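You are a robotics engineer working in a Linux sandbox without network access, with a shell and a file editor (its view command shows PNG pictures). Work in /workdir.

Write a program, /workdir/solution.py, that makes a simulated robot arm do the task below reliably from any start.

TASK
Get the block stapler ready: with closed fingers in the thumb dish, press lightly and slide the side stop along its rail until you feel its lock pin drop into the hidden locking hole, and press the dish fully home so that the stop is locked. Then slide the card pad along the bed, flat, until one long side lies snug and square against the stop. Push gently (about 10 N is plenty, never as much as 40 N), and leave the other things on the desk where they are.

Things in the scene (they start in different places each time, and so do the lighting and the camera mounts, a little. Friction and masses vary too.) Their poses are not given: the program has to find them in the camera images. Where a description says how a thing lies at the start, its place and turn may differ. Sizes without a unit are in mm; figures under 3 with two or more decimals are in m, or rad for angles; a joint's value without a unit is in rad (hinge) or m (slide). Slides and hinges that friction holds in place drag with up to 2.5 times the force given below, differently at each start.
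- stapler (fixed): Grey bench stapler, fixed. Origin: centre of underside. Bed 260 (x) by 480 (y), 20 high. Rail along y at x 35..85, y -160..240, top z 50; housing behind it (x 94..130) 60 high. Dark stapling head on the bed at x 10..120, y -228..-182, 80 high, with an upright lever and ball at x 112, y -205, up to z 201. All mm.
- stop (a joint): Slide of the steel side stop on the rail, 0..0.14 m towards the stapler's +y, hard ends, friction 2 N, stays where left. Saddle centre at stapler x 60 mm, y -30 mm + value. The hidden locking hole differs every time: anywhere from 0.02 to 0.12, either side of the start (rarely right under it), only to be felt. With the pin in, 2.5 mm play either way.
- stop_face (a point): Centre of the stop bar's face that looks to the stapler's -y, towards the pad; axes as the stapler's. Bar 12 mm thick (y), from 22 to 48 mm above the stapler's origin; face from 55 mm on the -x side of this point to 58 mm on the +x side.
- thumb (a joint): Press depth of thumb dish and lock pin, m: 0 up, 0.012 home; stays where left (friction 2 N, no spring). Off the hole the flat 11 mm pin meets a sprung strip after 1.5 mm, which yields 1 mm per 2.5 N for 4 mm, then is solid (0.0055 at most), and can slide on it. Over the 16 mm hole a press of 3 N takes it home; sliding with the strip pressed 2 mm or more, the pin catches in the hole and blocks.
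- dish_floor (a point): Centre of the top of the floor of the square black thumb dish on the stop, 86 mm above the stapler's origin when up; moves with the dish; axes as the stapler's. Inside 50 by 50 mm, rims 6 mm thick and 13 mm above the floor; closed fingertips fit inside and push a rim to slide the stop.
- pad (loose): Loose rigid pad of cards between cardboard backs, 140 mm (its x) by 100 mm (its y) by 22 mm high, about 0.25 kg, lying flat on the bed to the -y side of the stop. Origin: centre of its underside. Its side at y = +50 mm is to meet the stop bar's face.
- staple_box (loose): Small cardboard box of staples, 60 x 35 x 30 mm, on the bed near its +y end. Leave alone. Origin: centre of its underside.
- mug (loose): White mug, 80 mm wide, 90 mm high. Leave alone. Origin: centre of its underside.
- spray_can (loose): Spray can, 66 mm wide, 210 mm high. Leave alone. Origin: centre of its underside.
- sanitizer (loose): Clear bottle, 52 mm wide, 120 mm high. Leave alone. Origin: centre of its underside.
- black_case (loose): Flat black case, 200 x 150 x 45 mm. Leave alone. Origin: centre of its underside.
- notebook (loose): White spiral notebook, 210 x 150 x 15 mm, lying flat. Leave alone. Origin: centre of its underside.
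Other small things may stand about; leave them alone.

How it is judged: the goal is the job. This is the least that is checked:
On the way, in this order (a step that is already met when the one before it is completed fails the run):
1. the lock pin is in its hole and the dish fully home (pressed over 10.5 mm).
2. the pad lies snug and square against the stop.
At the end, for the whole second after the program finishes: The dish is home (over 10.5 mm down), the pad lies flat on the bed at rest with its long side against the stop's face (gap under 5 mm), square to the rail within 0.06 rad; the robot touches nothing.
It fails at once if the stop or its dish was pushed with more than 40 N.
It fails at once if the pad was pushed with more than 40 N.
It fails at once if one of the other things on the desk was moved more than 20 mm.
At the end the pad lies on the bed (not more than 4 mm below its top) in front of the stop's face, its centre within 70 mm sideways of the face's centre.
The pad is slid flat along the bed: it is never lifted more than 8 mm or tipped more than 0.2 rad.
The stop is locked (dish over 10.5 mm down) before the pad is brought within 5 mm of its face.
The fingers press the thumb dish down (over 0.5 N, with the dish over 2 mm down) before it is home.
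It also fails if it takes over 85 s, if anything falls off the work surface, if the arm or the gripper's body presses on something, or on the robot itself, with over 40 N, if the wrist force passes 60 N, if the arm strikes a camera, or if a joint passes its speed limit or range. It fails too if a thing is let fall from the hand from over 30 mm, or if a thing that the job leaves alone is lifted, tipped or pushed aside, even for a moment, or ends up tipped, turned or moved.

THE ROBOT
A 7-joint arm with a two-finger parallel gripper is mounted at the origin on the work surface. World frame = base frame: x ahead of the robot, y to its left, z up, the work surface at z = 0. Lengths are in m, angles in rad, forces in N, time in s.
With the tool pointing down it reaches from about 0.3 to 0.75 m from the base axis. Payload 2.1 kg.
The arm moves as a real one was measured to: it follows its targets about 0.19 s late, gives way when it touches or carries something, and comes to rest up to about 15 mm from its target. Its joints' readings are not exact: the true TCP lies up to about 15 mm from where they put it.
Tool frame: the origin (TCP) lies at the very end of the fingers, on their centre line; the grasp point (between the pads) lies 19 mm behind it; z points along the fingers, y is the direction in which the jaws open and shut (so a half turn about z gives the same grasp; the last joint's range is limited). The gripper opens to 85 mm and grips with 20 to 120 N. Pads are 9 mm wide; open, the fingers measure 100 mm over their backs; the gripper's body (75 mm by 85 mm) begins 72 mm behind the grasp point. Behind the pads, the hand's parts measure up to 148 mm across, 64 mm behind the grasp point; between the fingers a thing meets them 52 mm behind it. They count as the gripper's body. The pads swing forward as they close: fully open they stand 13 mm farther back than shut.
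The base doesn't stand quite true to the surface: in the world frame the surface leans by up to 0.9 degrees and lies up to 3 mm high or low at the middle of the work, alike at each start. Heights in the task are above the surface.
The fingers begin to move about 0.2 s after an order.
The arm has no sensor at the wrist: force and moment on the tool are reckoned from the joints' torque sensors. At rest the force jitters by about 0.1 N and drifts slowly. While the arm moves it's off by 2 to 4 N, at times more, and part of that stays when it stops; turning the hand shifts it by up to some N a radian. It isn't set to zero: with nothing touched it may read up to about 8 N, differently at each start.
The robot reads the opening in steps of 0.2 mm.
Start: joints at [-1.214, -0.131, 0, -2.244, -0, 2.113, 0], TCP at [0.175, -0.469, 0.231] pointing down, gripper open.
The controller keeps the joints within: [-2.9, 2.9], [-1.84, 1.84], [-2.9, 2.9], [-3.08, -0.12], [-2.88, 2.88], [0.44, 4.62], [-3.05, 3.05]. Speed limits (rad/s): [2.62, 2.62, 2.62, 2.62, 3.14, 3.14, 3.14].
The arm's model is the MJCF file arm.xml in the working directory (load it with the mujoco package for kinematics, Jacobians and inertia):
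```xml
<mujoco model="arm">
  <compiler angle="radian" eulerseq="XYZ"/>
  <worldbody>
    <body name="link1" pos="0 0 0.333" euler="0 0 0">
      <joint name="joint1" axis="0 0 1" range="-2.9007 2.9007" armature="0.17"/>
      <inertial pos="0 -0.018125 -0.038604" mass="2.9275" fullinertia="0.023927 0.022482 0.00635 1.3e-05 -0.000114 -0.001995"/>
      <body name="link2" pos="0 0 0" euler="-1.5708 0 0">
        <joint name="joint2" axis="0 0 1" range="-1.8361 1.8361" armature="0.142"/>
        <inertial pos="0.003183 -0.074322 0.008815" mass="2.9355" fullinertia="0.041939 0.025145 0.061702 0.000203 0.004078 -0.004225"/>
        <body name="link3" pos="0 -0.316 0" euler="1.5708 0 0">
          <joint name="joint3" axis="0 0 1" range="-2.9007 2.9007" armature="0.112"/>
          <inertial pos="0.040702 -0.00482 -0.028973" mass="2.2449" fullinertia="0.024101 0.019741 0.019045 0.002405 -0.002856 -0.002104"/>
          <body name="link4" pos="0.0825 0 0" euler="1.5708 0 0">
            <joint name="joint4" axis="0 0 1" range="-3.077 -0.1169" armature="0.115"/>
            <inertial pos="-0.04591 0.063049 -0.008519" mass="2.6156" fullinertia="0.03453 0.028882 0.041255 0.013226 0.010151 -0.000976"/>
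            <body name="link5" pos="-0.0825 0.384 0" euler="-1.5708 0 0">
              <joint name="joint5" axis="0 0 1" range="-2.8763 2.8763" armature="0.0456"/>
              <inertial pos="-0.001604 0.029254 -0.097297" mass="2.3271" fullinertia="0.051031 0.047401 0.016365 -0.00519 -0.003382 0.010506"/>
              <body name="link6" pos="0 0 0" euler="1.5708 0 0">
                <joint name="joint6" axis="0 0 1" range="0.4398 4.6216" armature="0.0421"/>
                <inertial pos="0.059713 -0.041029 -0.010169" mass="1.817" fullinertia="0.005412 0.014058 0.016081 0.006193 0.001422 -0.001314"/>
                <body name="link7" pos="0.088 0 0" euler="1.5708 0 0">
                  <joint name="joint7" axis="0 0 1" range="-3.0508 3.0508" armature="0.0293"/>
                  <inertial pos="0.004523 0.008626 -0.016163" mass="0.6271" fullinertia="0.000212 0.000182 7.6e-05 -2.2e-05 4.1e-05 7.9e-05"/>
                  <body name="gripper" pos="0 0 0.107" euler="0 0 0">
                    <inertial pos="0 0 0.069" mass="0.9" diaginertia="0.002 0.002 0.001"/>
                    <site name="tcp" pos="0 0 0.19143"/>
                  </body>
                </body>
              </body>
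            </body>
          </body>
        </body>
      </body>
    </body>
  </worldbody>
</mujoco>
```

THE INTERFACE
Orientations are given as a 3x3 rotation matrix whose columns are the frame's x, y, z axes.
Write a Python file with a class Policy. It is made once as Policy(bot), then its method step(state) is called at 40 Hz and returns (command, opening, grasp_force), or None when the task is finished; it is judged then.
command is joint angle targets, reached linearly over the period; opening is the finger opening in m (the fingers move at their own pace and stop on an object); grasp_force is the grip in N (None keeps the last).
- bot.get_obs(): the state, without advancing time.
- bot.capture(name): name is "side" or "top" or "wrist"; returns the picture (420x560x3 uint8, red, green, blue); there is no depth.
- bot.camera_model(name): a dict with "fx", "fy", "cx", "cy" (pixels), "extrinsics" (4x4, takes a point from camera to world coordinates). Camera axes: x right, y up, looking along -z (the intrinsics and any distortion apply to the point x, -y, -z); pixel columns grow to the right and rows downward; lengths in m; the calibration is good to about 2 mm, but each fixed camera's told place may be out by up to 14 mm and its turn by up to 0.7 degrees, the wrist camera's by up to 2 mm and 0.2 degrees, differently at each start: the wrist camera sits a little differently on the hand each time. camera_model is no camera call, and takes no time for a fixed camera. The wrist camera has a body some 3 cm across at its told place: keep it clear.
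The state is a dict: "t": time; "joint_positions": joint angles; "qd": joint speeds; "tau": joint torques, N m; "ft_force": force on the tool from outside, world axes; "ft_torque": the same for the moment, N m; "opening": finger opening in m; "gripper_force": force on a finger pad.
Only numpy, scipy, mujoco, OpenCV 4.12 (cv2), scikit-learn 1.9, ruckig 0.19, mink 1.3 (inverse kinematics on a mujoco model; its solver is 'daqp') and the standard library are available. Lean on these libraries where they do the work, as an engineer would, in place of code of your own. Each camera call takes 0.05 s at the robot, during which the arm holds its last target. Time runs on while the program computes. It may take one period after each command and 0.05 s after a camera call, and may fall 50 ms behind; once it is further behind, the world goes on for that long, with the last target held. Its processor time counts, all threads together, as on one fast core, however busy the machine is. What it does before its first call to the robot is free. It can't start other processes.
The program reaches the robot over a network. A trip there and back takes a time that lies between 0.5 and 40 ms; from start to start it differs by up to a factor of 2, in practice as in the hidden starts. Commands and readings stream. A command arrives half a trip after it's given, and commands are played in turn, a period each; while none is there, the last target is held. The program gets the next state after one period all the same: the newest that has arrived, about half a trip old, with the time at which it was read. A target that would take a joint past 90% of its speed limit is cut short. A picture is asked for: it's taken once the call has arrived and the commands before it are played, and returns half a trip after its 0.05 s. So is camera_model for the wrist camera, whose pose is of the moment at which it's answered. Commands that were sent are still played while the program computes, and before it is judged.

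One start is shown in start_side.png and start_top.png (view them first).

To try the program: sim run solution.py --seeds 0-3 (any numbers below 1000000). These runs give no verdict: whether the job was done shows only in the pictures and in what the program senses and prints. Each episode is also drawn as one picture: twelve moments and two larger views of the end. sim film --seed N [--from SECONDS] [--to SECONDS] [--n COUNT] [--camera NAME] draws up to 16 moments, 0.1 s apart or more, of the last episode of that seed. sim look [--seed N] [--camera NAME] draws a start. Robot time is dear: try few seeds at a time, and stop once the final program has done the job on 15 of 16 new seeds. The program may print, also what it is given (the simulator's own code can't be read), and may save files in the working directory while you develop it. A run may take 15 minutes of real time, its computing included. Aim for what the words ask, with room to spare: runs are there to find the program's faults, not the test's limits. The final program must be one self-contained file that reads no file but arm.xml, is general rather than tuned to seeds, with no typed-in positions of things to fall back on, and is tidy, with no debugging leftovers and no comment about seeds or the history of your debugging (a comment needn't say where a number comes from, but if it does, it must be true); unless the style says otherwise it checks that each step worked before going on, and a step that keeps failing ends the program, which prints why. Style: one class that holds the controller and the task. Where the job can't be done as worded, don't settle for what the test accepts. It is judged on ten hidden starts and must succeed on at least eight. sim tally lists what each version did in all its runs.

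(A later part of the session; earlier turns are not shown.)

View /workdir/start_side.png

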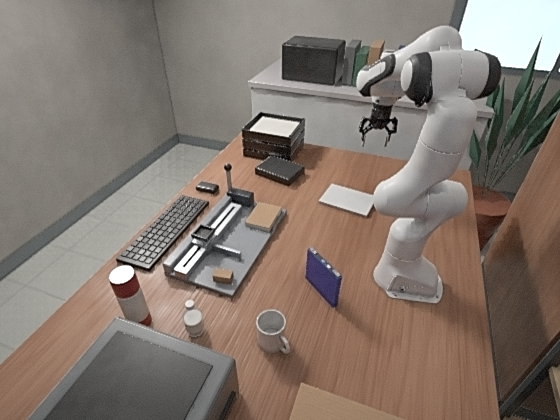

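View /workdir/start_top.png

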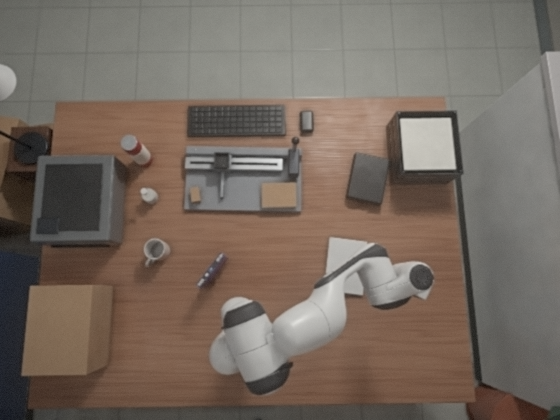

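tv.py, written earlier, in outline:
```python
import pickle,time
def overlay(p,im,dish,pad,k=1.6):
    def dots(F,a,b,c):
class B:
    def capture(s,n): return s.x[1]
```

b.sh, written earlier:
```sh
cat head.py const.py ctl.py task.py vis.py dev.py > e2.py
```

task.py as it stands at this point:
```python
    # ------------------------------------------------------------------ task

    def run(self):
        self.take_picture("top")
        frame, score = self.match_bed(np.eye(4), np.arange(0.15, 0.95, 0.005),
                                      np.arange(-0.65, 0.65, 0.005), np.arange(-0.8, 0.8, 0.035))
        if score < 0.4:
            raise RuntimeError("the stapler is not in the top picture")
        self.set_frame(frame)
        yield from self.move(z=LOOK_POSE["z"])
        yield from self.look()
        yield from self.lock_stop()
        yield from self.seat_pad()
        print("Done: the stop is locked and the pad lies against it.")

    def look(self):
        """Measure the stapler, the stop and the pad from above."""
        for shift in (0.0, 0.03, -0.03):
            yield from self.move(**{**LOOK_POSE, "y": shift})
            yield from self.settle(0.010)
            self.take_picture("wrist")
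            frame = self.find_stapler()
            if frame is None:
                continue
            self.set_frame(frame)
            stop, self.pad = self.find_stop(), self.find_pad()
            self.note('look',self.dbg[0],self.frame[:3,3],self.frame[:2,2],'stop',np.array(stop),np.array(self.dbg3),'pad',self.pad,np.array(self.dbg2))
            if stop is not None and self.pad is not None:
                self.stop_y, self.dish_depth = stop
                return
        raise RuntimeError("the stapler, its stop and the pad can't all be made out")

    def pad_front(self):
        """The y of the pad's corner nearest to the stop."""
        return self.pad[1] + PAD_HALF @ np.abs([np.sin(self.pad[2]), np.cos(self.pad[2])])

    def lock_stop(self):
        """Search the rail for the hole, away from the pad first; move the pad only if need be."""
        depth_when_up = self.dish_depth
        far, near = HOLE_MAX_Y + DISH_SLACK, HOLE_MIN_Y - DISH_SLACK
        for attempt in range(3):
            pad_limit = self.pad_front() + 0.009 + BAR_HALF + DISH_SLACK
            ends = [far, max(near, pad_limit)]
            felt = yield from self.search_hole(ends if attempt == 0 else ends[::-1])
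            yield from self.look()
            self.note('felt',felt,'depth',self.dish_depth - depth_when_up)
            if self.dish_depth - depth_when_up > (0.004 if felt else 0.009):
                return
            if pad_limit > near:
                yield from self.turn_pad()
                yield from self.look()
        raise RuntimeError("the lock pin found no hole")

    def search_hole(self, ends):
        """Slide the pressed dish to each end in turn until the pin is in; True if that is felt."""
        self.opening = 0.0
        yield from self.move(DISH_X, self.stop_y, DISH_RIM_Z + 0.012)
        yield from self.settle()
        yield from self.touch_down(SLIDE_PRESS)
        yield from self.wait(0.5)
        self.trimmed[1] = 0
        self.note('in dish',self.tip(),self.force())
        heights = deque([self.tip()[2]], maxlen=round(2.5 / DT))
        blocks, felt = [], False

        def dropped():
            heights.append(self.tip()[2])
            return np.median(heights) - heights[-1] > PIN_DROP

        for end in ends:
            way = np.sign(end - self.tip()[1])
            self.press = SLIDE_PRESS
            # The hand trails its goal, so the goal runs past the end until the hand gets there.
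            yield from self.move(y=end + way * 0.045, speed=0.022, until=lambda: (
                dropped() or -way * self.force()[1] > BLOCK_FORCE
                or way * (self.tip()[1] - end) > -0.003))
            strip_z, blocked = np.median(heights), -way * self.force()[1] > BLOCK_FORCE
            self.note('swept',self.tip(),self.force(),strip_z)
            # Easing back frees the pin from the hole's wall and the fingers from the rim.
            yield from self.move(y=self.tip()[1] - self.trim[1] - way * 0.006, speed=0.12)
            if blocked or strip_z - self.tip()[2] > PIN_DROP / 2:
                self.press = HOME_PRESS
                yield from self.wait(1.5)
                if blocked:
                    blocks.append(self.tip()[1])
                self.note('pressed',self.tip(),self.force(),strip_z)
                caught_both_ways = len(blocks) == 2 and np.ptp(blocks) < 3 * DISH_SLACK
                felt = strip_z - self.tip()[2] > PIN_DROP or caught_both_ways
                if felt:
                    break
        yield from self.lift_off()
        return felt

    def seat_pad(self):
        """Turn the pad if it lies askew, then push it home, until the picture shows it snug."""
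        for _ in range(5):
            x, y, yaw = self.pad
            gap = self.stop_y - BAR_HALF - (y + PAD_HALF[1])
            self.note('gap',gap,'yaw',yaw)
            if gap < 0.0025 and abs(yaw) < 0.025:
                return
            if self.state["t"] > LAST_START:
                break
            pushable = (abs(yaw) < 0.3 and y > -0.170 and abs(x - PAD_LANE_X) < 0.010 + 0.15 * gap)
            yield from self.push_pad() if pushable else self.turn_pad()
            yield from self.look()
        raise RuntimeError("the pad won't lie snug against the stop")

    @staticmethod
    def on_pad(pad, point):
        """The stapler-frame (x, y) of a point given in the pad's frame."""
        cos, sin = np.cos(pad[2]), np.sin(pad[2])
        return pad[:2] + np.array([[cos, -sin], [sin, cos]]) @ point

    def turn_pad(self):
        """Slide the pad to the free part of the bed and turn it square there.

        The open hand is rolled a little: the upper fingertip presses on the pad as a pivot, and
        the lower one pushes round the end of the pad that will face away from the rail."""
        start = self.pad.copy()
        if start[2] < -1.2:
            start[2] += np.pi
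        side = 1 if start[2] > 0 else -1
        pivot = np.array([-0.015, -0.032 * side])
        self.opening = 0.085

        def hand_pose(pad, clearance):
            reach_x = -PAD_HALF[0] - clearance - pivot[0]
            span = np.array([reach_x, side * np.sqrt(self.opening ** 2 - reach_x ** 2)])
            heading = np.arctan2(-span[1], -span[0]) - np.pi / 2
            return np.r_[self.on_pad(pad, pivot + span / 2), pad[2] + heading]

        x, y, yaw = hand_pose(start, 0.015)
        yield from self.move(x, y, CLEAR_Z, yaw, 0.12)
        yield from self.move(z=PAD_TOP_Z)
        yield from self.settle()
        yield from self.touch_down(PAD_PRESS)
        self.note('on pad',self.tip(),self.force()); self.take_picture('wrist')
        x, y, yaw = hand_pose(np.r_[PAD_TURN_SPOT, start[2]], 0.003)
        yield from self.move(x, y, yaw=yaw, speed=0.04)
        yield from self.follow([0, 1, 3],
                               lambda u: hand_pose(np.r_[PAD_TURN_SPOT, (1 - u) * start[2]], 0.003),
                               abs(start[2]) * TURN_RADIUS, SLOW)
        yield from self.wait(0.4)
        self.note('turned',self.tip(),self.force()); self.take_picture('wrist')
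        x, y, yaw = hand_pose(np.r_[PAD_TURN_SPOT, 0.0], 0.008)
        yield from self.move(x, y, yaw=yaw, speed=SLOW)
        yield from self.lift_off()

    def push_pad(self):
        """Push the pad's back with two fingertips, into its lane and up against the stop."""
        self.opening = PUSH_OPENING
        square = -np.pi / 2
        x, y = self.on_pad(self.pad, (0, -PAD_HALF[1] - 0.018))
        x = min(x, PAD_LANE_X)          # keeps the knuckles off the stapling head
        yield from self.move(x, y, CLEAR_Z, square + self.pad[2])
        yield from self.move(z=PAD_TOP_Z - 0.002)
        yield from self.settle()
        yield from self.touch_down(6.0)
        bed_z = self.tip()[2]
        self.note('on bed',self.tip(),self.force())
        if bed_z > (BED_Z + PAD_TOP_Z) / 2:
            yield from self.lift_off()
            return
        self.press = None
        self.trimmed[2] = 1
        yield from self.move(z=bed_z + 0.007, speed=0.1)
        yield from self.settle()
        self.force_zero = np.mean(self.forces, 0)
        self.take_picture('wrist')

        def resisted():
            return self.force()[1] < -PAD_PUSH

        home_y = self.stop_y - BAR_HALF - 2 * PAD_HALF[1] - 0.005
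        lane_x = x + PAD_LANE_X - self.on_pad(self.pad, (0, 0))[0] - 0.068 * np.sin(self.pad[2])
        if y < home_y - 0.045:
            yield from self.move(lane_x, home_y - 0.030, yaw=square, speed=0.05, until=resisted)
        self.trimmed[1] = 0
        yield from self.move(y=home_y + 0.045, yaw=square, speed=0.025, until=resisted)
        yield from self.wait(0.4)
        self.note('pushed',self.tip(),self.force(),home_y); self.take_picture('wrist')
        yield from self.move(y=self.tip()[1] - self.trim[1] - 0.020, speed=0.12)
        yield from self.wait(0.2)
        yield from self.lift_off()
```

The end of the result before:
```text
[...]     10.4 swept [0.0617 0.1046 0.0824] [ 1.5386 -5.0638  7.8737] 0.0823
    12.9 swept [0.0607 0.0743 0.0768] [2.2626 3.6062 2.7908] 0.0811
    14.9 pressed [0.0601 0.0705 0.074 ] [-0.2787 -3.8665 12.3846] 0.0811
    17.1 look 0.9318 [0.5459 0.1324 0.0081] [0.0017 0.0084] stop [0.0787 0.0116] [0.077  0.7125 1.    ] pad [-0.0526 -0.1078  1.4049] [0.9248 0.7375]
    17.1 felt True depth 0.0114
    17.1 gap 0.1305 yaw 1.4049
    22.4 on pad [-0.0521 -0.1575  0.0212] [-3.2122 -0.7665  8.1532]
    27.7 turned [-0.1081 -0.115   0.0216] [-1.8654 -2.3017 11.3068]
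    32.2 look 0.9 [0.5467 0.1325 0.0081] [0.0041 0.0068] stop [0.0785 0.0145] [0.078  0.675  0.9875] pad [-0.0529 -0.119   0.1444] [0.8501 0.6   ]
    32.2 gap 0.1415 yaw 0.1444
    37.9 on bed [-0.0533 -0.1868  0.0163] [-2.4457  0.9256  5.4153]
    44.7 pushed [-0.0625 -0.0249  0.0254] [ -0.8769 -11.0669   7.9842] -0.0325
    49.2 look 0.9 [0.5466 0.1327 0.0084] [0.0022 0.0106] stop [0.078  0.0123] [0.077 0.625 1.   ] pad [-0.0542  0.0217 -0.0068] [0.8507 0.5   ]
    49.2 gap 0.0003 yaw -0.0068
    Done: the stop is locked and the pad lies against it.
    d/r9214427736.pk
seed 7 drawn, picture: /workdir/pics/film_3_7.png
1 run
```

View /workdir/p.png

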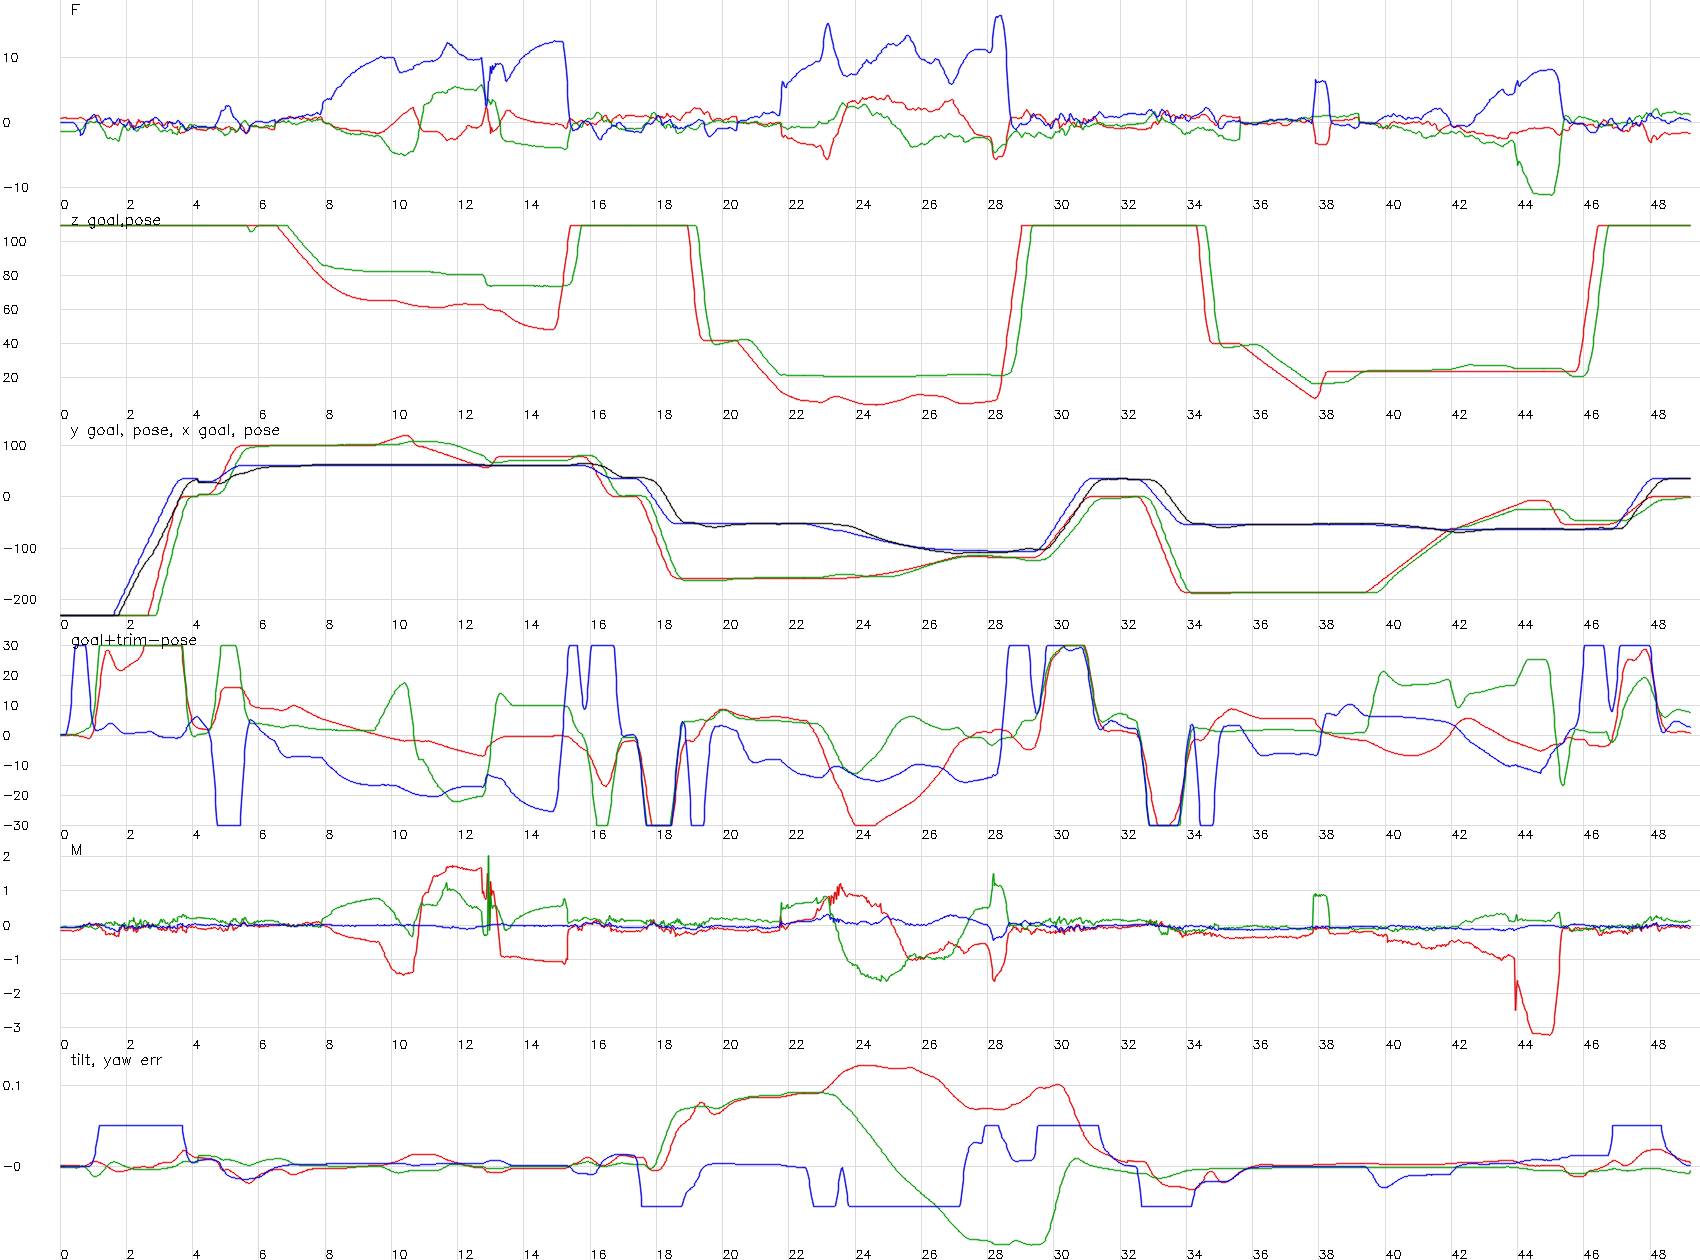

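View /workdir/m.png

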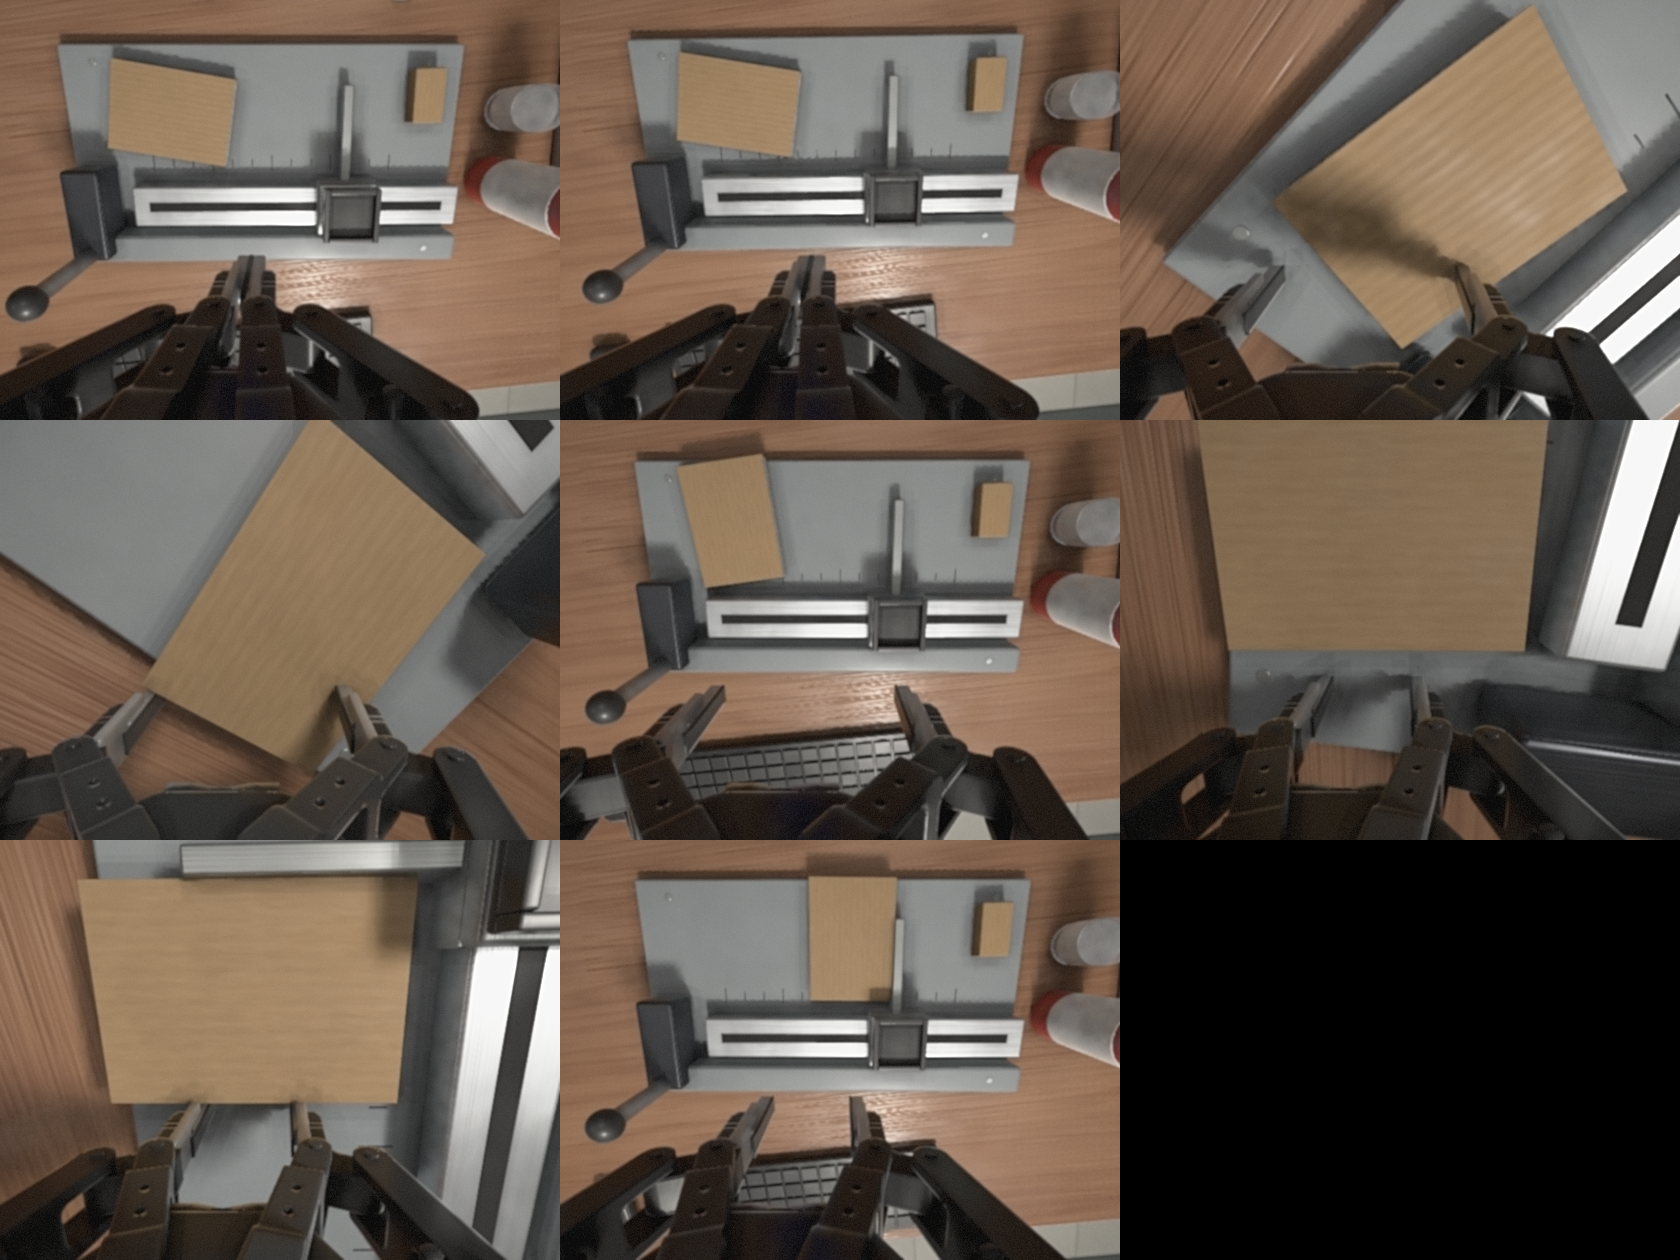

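```bash
cd /workdir; python - <<'E'
t=open('task.py').read()
t=t.replace("        self.trimmed[1] = 0\n        yield from self.move(y=home_y","        self.trimmed[1:3] = 0\n        yield from self.move(y=home_y")
open('task.py','w').write(t)
E
sh b.sh; sim run e2.py --seeds 11,31,1
cat > t5.py <<'E'
from tv import *
import sys,glob,os
out=[]
for fn in sorted(glob.glob('d/r*.pk'),key=os.path.getmtime)[-int(sys.argv[1]):]:
    l,s=pickle.load(open(fn,'rb')); p=P(); p.bot=B(); print(fn)
    for x in s[1:]:
        p.bot.x=x; p.take_picture('wrist'); p.frame=x[3]; z=x[2]['extrinsics'][2][3]
        if z>.35: p.frame=p.find_stapler()
        pad=p.find_pad(); print('  %.1f'%x[4],'high' if z>.35 else 'low ',pad,np.array(p.dbg2))
        if z<.35: out.append(overlay(p,x[1],None,pad,.8))
while len(out)%4: out.append(out[0]*0)
cv2.imwrite('m.png',np.vstack([np.hstack(out[i:i+4]) for i in range(0,len(out),4)]))
E
python t5.py 4
```

View /workdir/m.png

```text
seed 11: ran (77.41 s, 0.75 s of it while the program computed)
  peaks (forces smoothed over 0.04 s; joint_speed as a share of its limit): {'wrist_N': 13.48, 'joint_speed': 0.54}
  printed:
    3.9 look 0.8773 [0.5083 0.1011 0.0078] [-0.0062  0.0097] stop [ 0.0598 -0.0012] [0.063 1.    1.   ] pad [-0.0628 -0.0418  1.5626] [0.8869 0.5   ]
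    8.8 in dish [0.0612 0.06   0.0831] [-3.6536 -0.5283  8.9513]
    11.0 swept [0.0607 0.0853 0.0789] [ 0.1588 -2.6581  3.7614] 0.0828
    13.0 pressed [0.0615 0.0922 0.0753] [-2.696   4.401  11.9753] 0.0828
    15.2 look 0.9182 [0.5073 0.1007 0.0069] [-0.0045  0.009 ] stop [0.0817 0.0103] [0.084  0.6875 1.    ] pad [-0.0669 -0.0415  1.5644] [0.8764 0.5   ]
    15.2 felt True depth 0.0115
    15.2 gap 0.0672 yaw 1.5644
    20.1 on pad [-0.0593 -0.0904  0.0232] [-3.4939 -0.7693  8.0457]
    26.7 turned [-0.1096 -0.1158  0.0232] [-6.9839  0.9791 11.8341]
    31.2 look 0.9 [0.5077 0.1009 0.007 ] [-0.0035  0.0085] stop [0.0817 0.0113] [0.084 0.65  1.   ] pad [-0.0523 -0.1196  0.1314] [0.8418 0.525 ]
    31.2 gap 0.1453 yaw 0.1314
    36.6 on bed [-0.0538 -0.1864  0.0175] [-2.0105  0.6362  4.9036]
    43.5 pushed [-0.0636 -0.0212  0.0292] [  1.6253 -11.5738   4.5401] -0.0293
    48.0 look 0.9136 [0.5076 0.1009 0.0071] [-0.0078  0.0109] stop [0.0844 0.0102] [0.086 0.55  1.   ] pad [-0.0525  0.0272 -0.0258] [0.856 0.5  ]
    48.0 gap 0.0012 yaw -0.0258
    53.3 on bed [-0.0542 -0.0402  0.0191] [-0.9182 -0.3549  5.9248]
    57.0 pushed [-0.0551 -0.0212  0.0307] [  0.7668 -10.9087   0.0353] -0.0266
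    61.5 look 0.8818 [0.5075 0.1019 0.0072] [-0.0039  0.0099] stop [0.0844 0.0112] [0.086  0.4875 1.    ] pad [-0.0523  0.0288 -0.0387] [0.8591 0.475 ]
    61.5 gap -0.0005 yaw -0.0387
    66.9 on bed [-0.0547 -0.0388  0.0188] [-1.6434 -1.0966  5.9177]
    70.4 pushed [-0.0566 -0.0225  0.0299] [  1.7817 -10.9463  -0.5706] -0.0266
    74.9 look 0.9045 [0.5078 0.1009 0.0072] [-0.0022  0.0096] stop [0.0839 0.0125] [0.087  0.4875 1.    ] pad None [0.8576 0.4375]
    75.8 look 0.8955 [0.5081 0.1009 0.0072] [-0.0065  0.0064] stop [0.0847 0.0105] [0.088  0.7625 1.    ] pad [-0.0527  0.0267 -0.0214] [0.8549 0.5125]
    75.8 gap 0.002 yaw -0.0214
    Done: the stop is locked and the pad lies against it.
    d/r9214525576.pk
seed 31: ran (67.2 s, 0.55 s of it while the program computed)
  peaks (forces smoothed over 0.04 s; joint_speed as a share of its limit): {'wrist_N': 17.75, 'joint_speed': 0.48}
  printed:
    4.4 look 0.9182 [ 0.5806 -0.1136  0.0082] [0.0045 0.0163] stop [ 0.0138 -0.0009] [0.015  0.9625 1.    ] pad [-0.0515 -0.0843 -1.2516] [0.9237 0.5   ]
    9.8 in dish [0.0587 0.0151 0.0829] [-2.9587  0.7794  8.922 ]
    15.3 swept [0.0593 0.1047 0.0831] [-6.6523 -5.5767  9.2123] 0.0826
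    19.6 swept [0.0586 0.033  0.0818] [-3.9962  3.4507 10.1363] 0.0822
    22.2 look 0.9136 [ 0.58   -0.1134  0.0078] [0.0039 0.0165] stop [0.027  0.0008] [0.029  0.8375 0.9875] pad [-0.0515 -0.0845 -1.247 ] [0.9218 0.5   ]
    22.2 felt False depth 0.0018
    27.5 on pad [-0.0268 -0.1299  0.0217] [-3.565  -1.4013  8.0128]
    34.2 turned [-0.1043 -0.1149  0.0205] [ 1.8478 -1.3334 10.4264]
    38.8 look 0.8955 [ 0.5802 -0.1143  0.0081] [0.0055 0.0167] stop [0.0274 0.002 ] [0.03 1.   1.  ] pad [-0.0604 -0.1237  0.0118] [0.8186 0.55  ]
    43.7 in dish [0.0596 0.0283 0.0838] [-2.0199  0.6154  8.9843]
    46.1 swept [ 0.0584 -0.0077  0.0792] [0.9161 2.7116 3.8673] 0.0834
    48.1 pressed [ 0.0586 -0.0136  0.0746] [-5.1575 -3.9248 12.5653] 0.0834
    50.2 look 0.9 [ 0.5798 -0.1136  0.0075] [0.0056 0.0153] stop [-0.0033  0.0109] [0.     0.9875 1.    ] pad [-0.061  -0.1235  0.0084] [0.8133 0.6   ]
    50.2 felt True depth 0.0118
    50.2 gap 0.0642 yaw 0.0084
    56.2 on bed [-0.0595 -0.1916  0.0164] [-1.7588  2.2788  5.7742]
    61.1 pushed [-0.0537 -0.1128  0.0259] [ -0.1287 -10.8364  -0.4967] -0.1143
    65.6 look 0.8955 [ 0.5805 -0.1137  0.0082] [0.0068 0.0151] stop [-0.0031  0.0121] [0.001  0.9875 1.    ] pad [-0.0575 -0.0603 -0.0106] [0.8388 0.65  ]
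    65.6 gap 0.0012 yaw -0.0106
    Done: the stop is locked and the pad lies against it.
    d/r9214510450.pk
seed 1: ran (37.79 s, 0.36 s of it while the program computed)
  peaks (forces smoothed over 0.04 s; joint_speed as a share of its limit): {'wrist_N': 19.09, 'joint_speed': 0.43}
  printed:
    3.8 look 0.9182 [ 0.5414 -0.0345  0.0086] [0.0004 0.0175] stop [ 0.0739 -0.0003] [0.074  0.9875 1.    ] pad [-0.0509 -0.1206 -0.0047] [0.842 0.5  ]
    8.7 in dish [0.0624 0.075  0.0829] [-0.7972 -0.5177  9.6966]
    11.1 swept [0.0622 0.1048 0.0829] [ 6.2794 -5.454   8.8887] 0.083
    14.5 swept [0.0584 0.0499 0.0773] [2.189  2.6595 1.1291] 0.0818
    16.5 pressed [0.0565 0.0461 0.0746] [-8.7071 -4.832  14.5581] 0.0818
    18.7 look 0.9227 [ 0.5405 -0.0347  0.0076] [0.0006 0.0196] stop [0.0552 0.0116] [0.052 0.95  1.   ] pad [-0.0501 -0.119   0.0013] [0.8365 0.5125]
    18.7 felt True depth 0.0119
    18.7 gap 0.1183 yaw 0.0013
    25.3 on bed [-0.0535 -0.1869  0.0151] [-0.7076  1.092   4.8121]
    31.7 pushed [-0.0578 -0.048   0.0246] [ 1.19100e-01 -1.04324e+01 -6.00000e-03] -0.0558
    36.2 look 0.9 [ 0.5409 -0.0342  0.0076] [0.0031 0.0154] stop [0.0554 0.0117] [0.054  0.6875 1.    ] pad [-0.0549 -0.0024 -0.0083] [0.8282 0.5   ]
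    36.2 gap 0.0018 yaw -0.0083
    Done: the stop is locked and the pad lies against it.
    d/r9214488076.pk
seed 1 drawn, picture: /workdir/pics/film_6_1.png
seed 11 drawn, picture: /workdir/pics/film_6_11.png
seed 31 drawn, picture: /workdir/pics/film_6_31.png
3 run
d/r9214427736.pk
  4.2 high [-0.0523 -0.1077  1.403 ] [0.9254 0.7375]
  17.1 high [-0.0526 -0.1078  1.4049] [0.9248 0.7375]
  22.4 low  [-0.0543 -0.1002  1.4237] [0.9086 0.625 ]
  27.7 low  [-0.0592 -0.1097  0.1173] [0.7968 0.6625]
  32.2 high [-0.0529 -0.119   0.1444] [0.8501 0.6   ]
  39.2 low  [-0.059  -0.1127  0.1385] [0.7377 0.4625]
  44.7 low  [-0.0594  0.0337  0.007 ] [0.804  0.5375]
  49.2 high [-0.0542  0.0217 -0.0068] [0.8507 0.5   ]
d/r9214488076.pk
  3.8 high [-0.0509 -0.1206 -0.0047] [0.842 0.5  ]
  18.7 high [-0.0501 -0.119   0.0013] [0.8365 0.5125]
  26.7 low  [-0.0529 -0.1125  0.0102] [0.7654 0.4625]
  31.7 low  None [0.8017 0.35  ]
  36.2 high [-0.0549 -0.0024 -0.0083] [0.8282 0.5   ]
d/r9214510450.pk
  4.4 high [-0.0515 -0.0843 -1.2516] [0.9237 0.5   ]
  22.2 high [-0.0515 -0.0845 -1.247 ] [0.9218 0.5   ]
  27.5 low  [-0.0493 -0.081  -1.2428] [0.8978 0.8   ]
  34.2 low  [-0.0578 -0.1177  0.0269] [0.7828 0.8   ]
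  38.8 high [-0.0604 -0.1237  0.0118] [0.8186 0.55  ]
  50.2 high [-0.061  -0.1235  0.0084] [0.8133 0.6   ]
  57.6 low  [-0.0591 -0.1184  0.021 ] [0.732  0.5375]
  61.1 low  [-0.0548 -0.0535  0.0003] [0.8175 0.5625]
  65.6 high [-0.0575 -0.0603 -0.0106] [0.8388 0.65  ]
d/r9214525576.pk
  3.9 high [-0.0628 -0.0418  1.5626] [0.8869 0.5   ]
  15.2 high [-0.0669 -0.0415  1.5644] [0.8764 0.5   ]
  20.1 low  [-0.0675 -0.0324 -1.5585] [0.8603 0.5875]
  26.7 low  [-0.0608 -0.1124  0.1252] [0.7751 0.4875]
  31.2 high [-0.0523 -0.1196  0.1314] [0.8418 0.525 ]
  38.0 low  [-0.058  -0.1148  0.1499] [0.7556 0.4875]
  43.5 low  None [0.8149 0.4375]
  48.0 high [-0.0525  0.0272 -0.0258] [0.856 0.5  ]
  54.7 low  None [0.7627 0.4375]
  57.0 low  None [0.8077 0.4125]
  61.5 high [-0.0523  0.0288 -0.0387] [0.8591 0.475 ]
  68.3 low  None [0.7559 0.425 ]
  70.4 low  None [0.8084 0.4125]
  74.9 high None [0.8576 0.4375]
  75.8 high [-0.0527  0.0267 -0.0214] [0.8549 0.5125]
```

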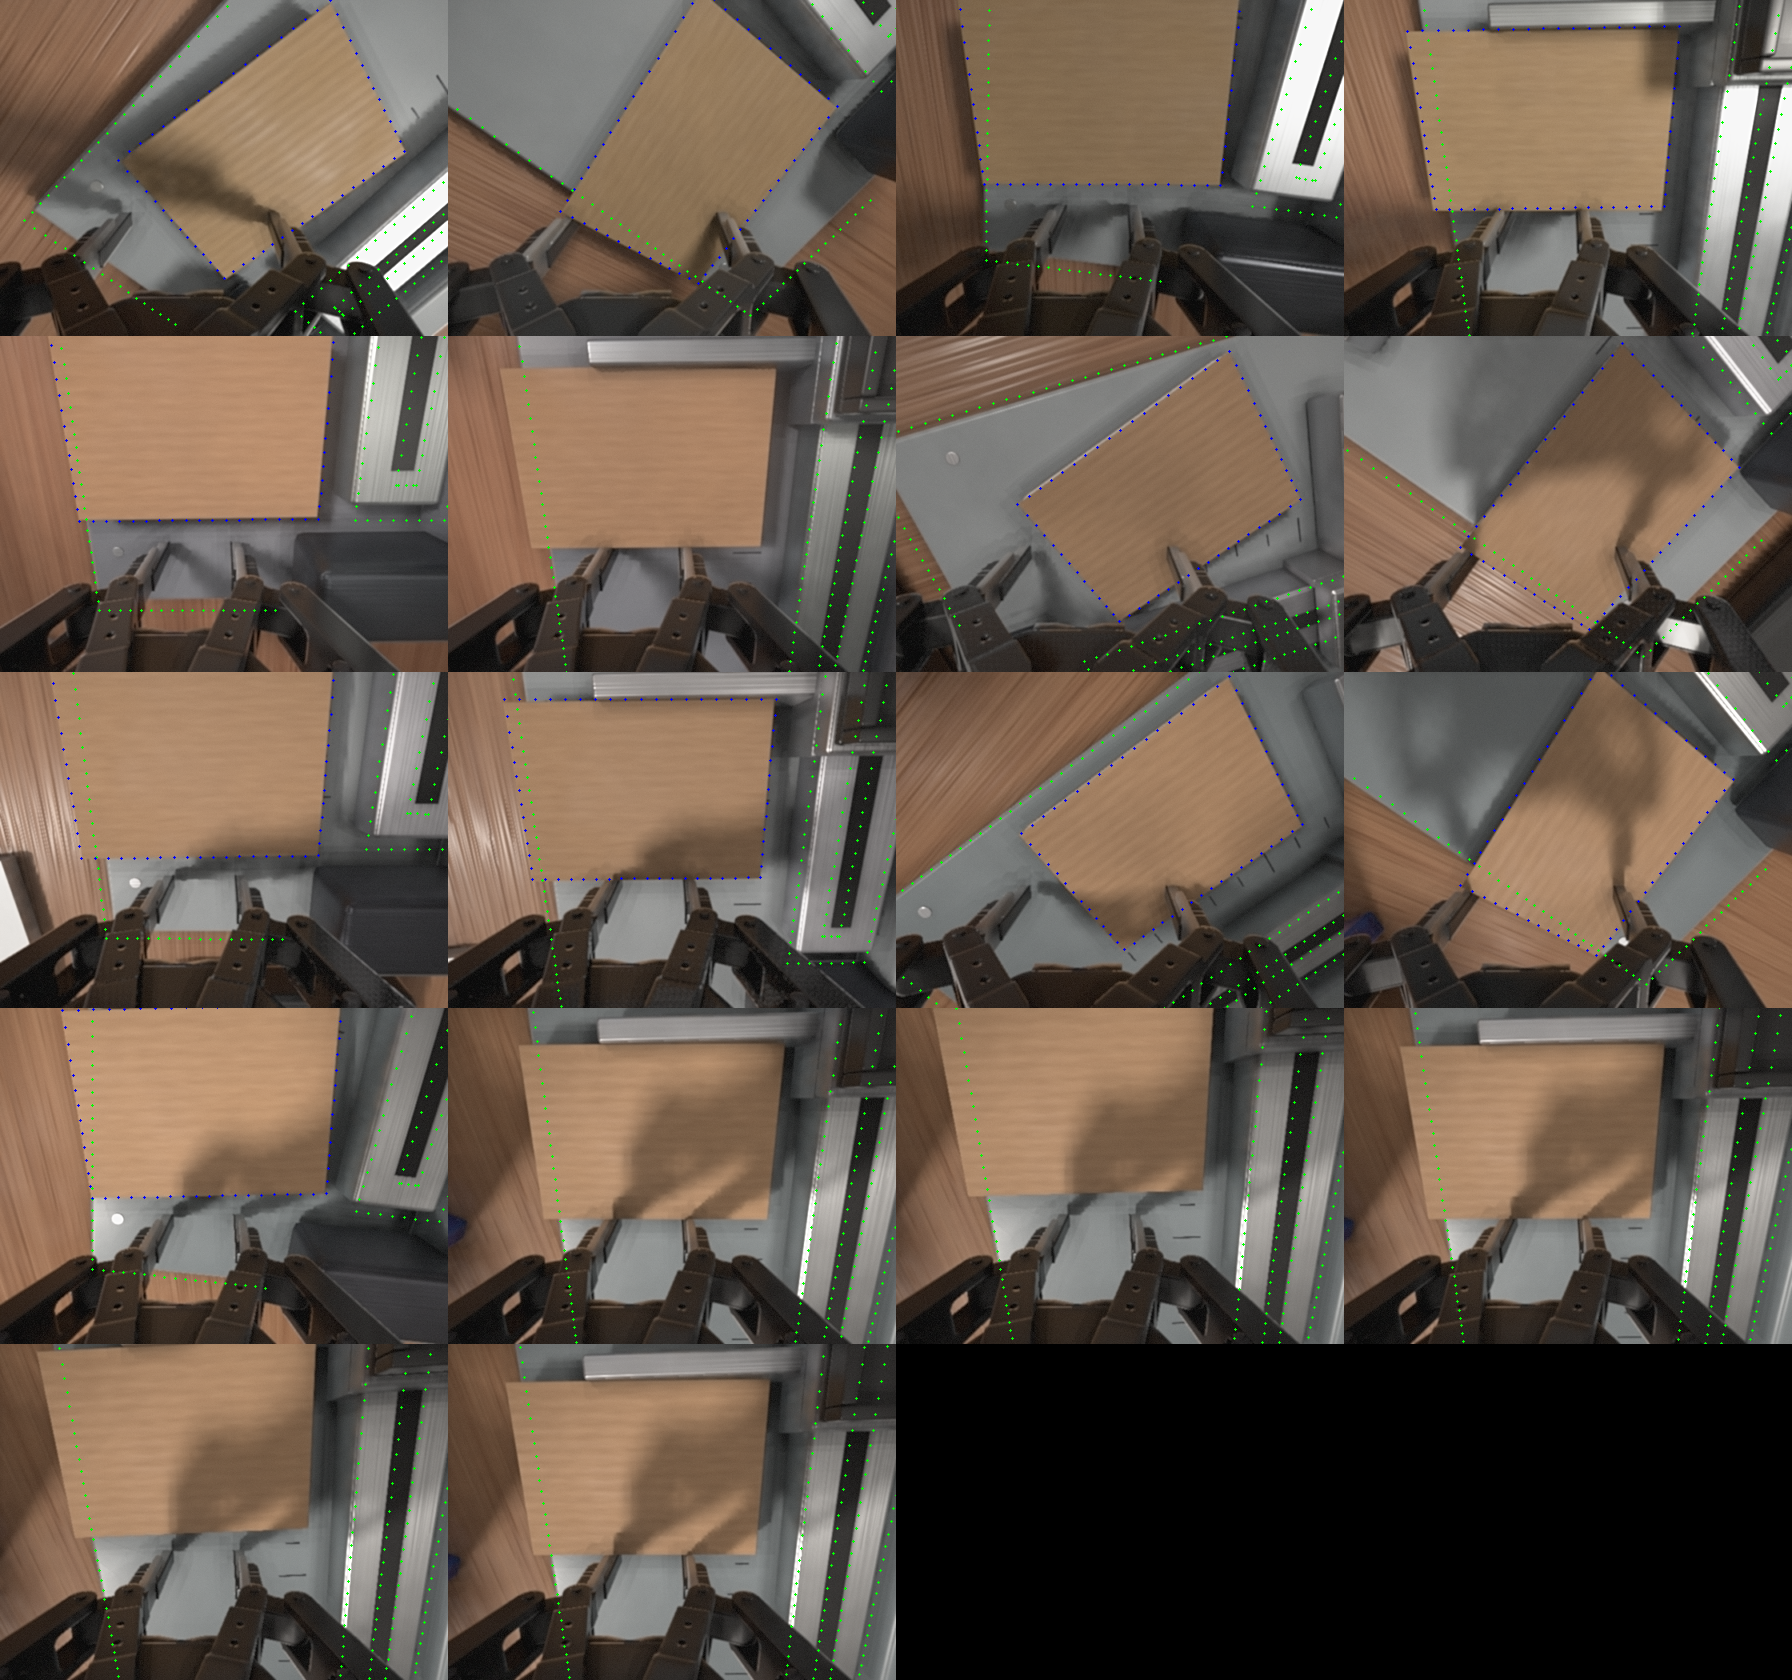

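```bash
cd /workdir; cat > t6.py <<'E'
from tv import *
import sys,glob,os
out=[]
for fn in sorted(glob.glob('d/r*.pk'),key=os.path.getmtime)[-4:]:
    l,s=pickle.load(open(fn,'rb')); p=P(); p.bot=B(); print(fn)
    hs=[x for x in s[1:] if x[2]['extrinsics'][2][3]>.35]
    for x in (hs[0],hs[-1]):
        p.bot.x=x; p.take_picture('wrist'); p.frame=x[3]; p.frame=p.find_stapler(); pad=p.find_pad()
        if pad is None: continue
        F=p.frame@p.rigid((pad[0],pad[1],.042),(0,0,pad[2])); R=[]
        for a,b,c,r in PAD_EDGES:
            pts=np.linspace(a,b,22)[1:-1]; sh=np.arange(-6,6,.1)*1e-3; r=np.r_[r,0]
            Q=pts[:,None]+sh[:,None]*r
            sl=p.sample(1,p.project(F,Q+.001*r))-p.sample(1,p.project(F,Q-.001*r)); R.append(np.median(sh[sl.argmax(1)])*1e3)
        print(pad,np.round(R,1))
        u=p.project(F,np.zeros(3)).astype(int); im=overlay(p,x[1],p.find_stop()[0],pad,3); y0=max(0,u[1]*3-210)
        out.append(im[y0:y0+420,u[0]*3-220:u[0]*3+220])
cv2.imwrite('m.png',np.vstack([np.hstack(out[i:i+4]) for i in range(0,len(out),4)]))
E
python t6.py
```

View /workdir/m.png

```text
d/r9214427736.pk
[-0.0523 -0.1077  1.403 ] [-4.  -0.2 -0.5 -0.5]
[-0.0542  0.0217 -0.0068] [-0.2 -2.9 -6.  -0.1]
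d/r9214488076.pk
[-0.0509 -0.1206 -0.0047] [-0.3 -2.2 -0.3 -3.4]
[-0.0549 -0.0024 -0.0083] [-0.3 -4.  -0.7  0. ]
d/r9214510450.pk
[-0.0515 -0.0843 -1.2516] [-0.2 -3.2 -0.2 -2.6]
[-0.0575 -0.0603 -0.0106] [-0.3 -0.9 -6.   0.1]
d/r9214525576.pk
[-0.0628 -0.0418  1.5626] [-0.4 -4.2 -0.2 -4.4]
[-0.0527  0.0267 -0.0214] [-0.  -3.8 -0.7 -0.1]
```

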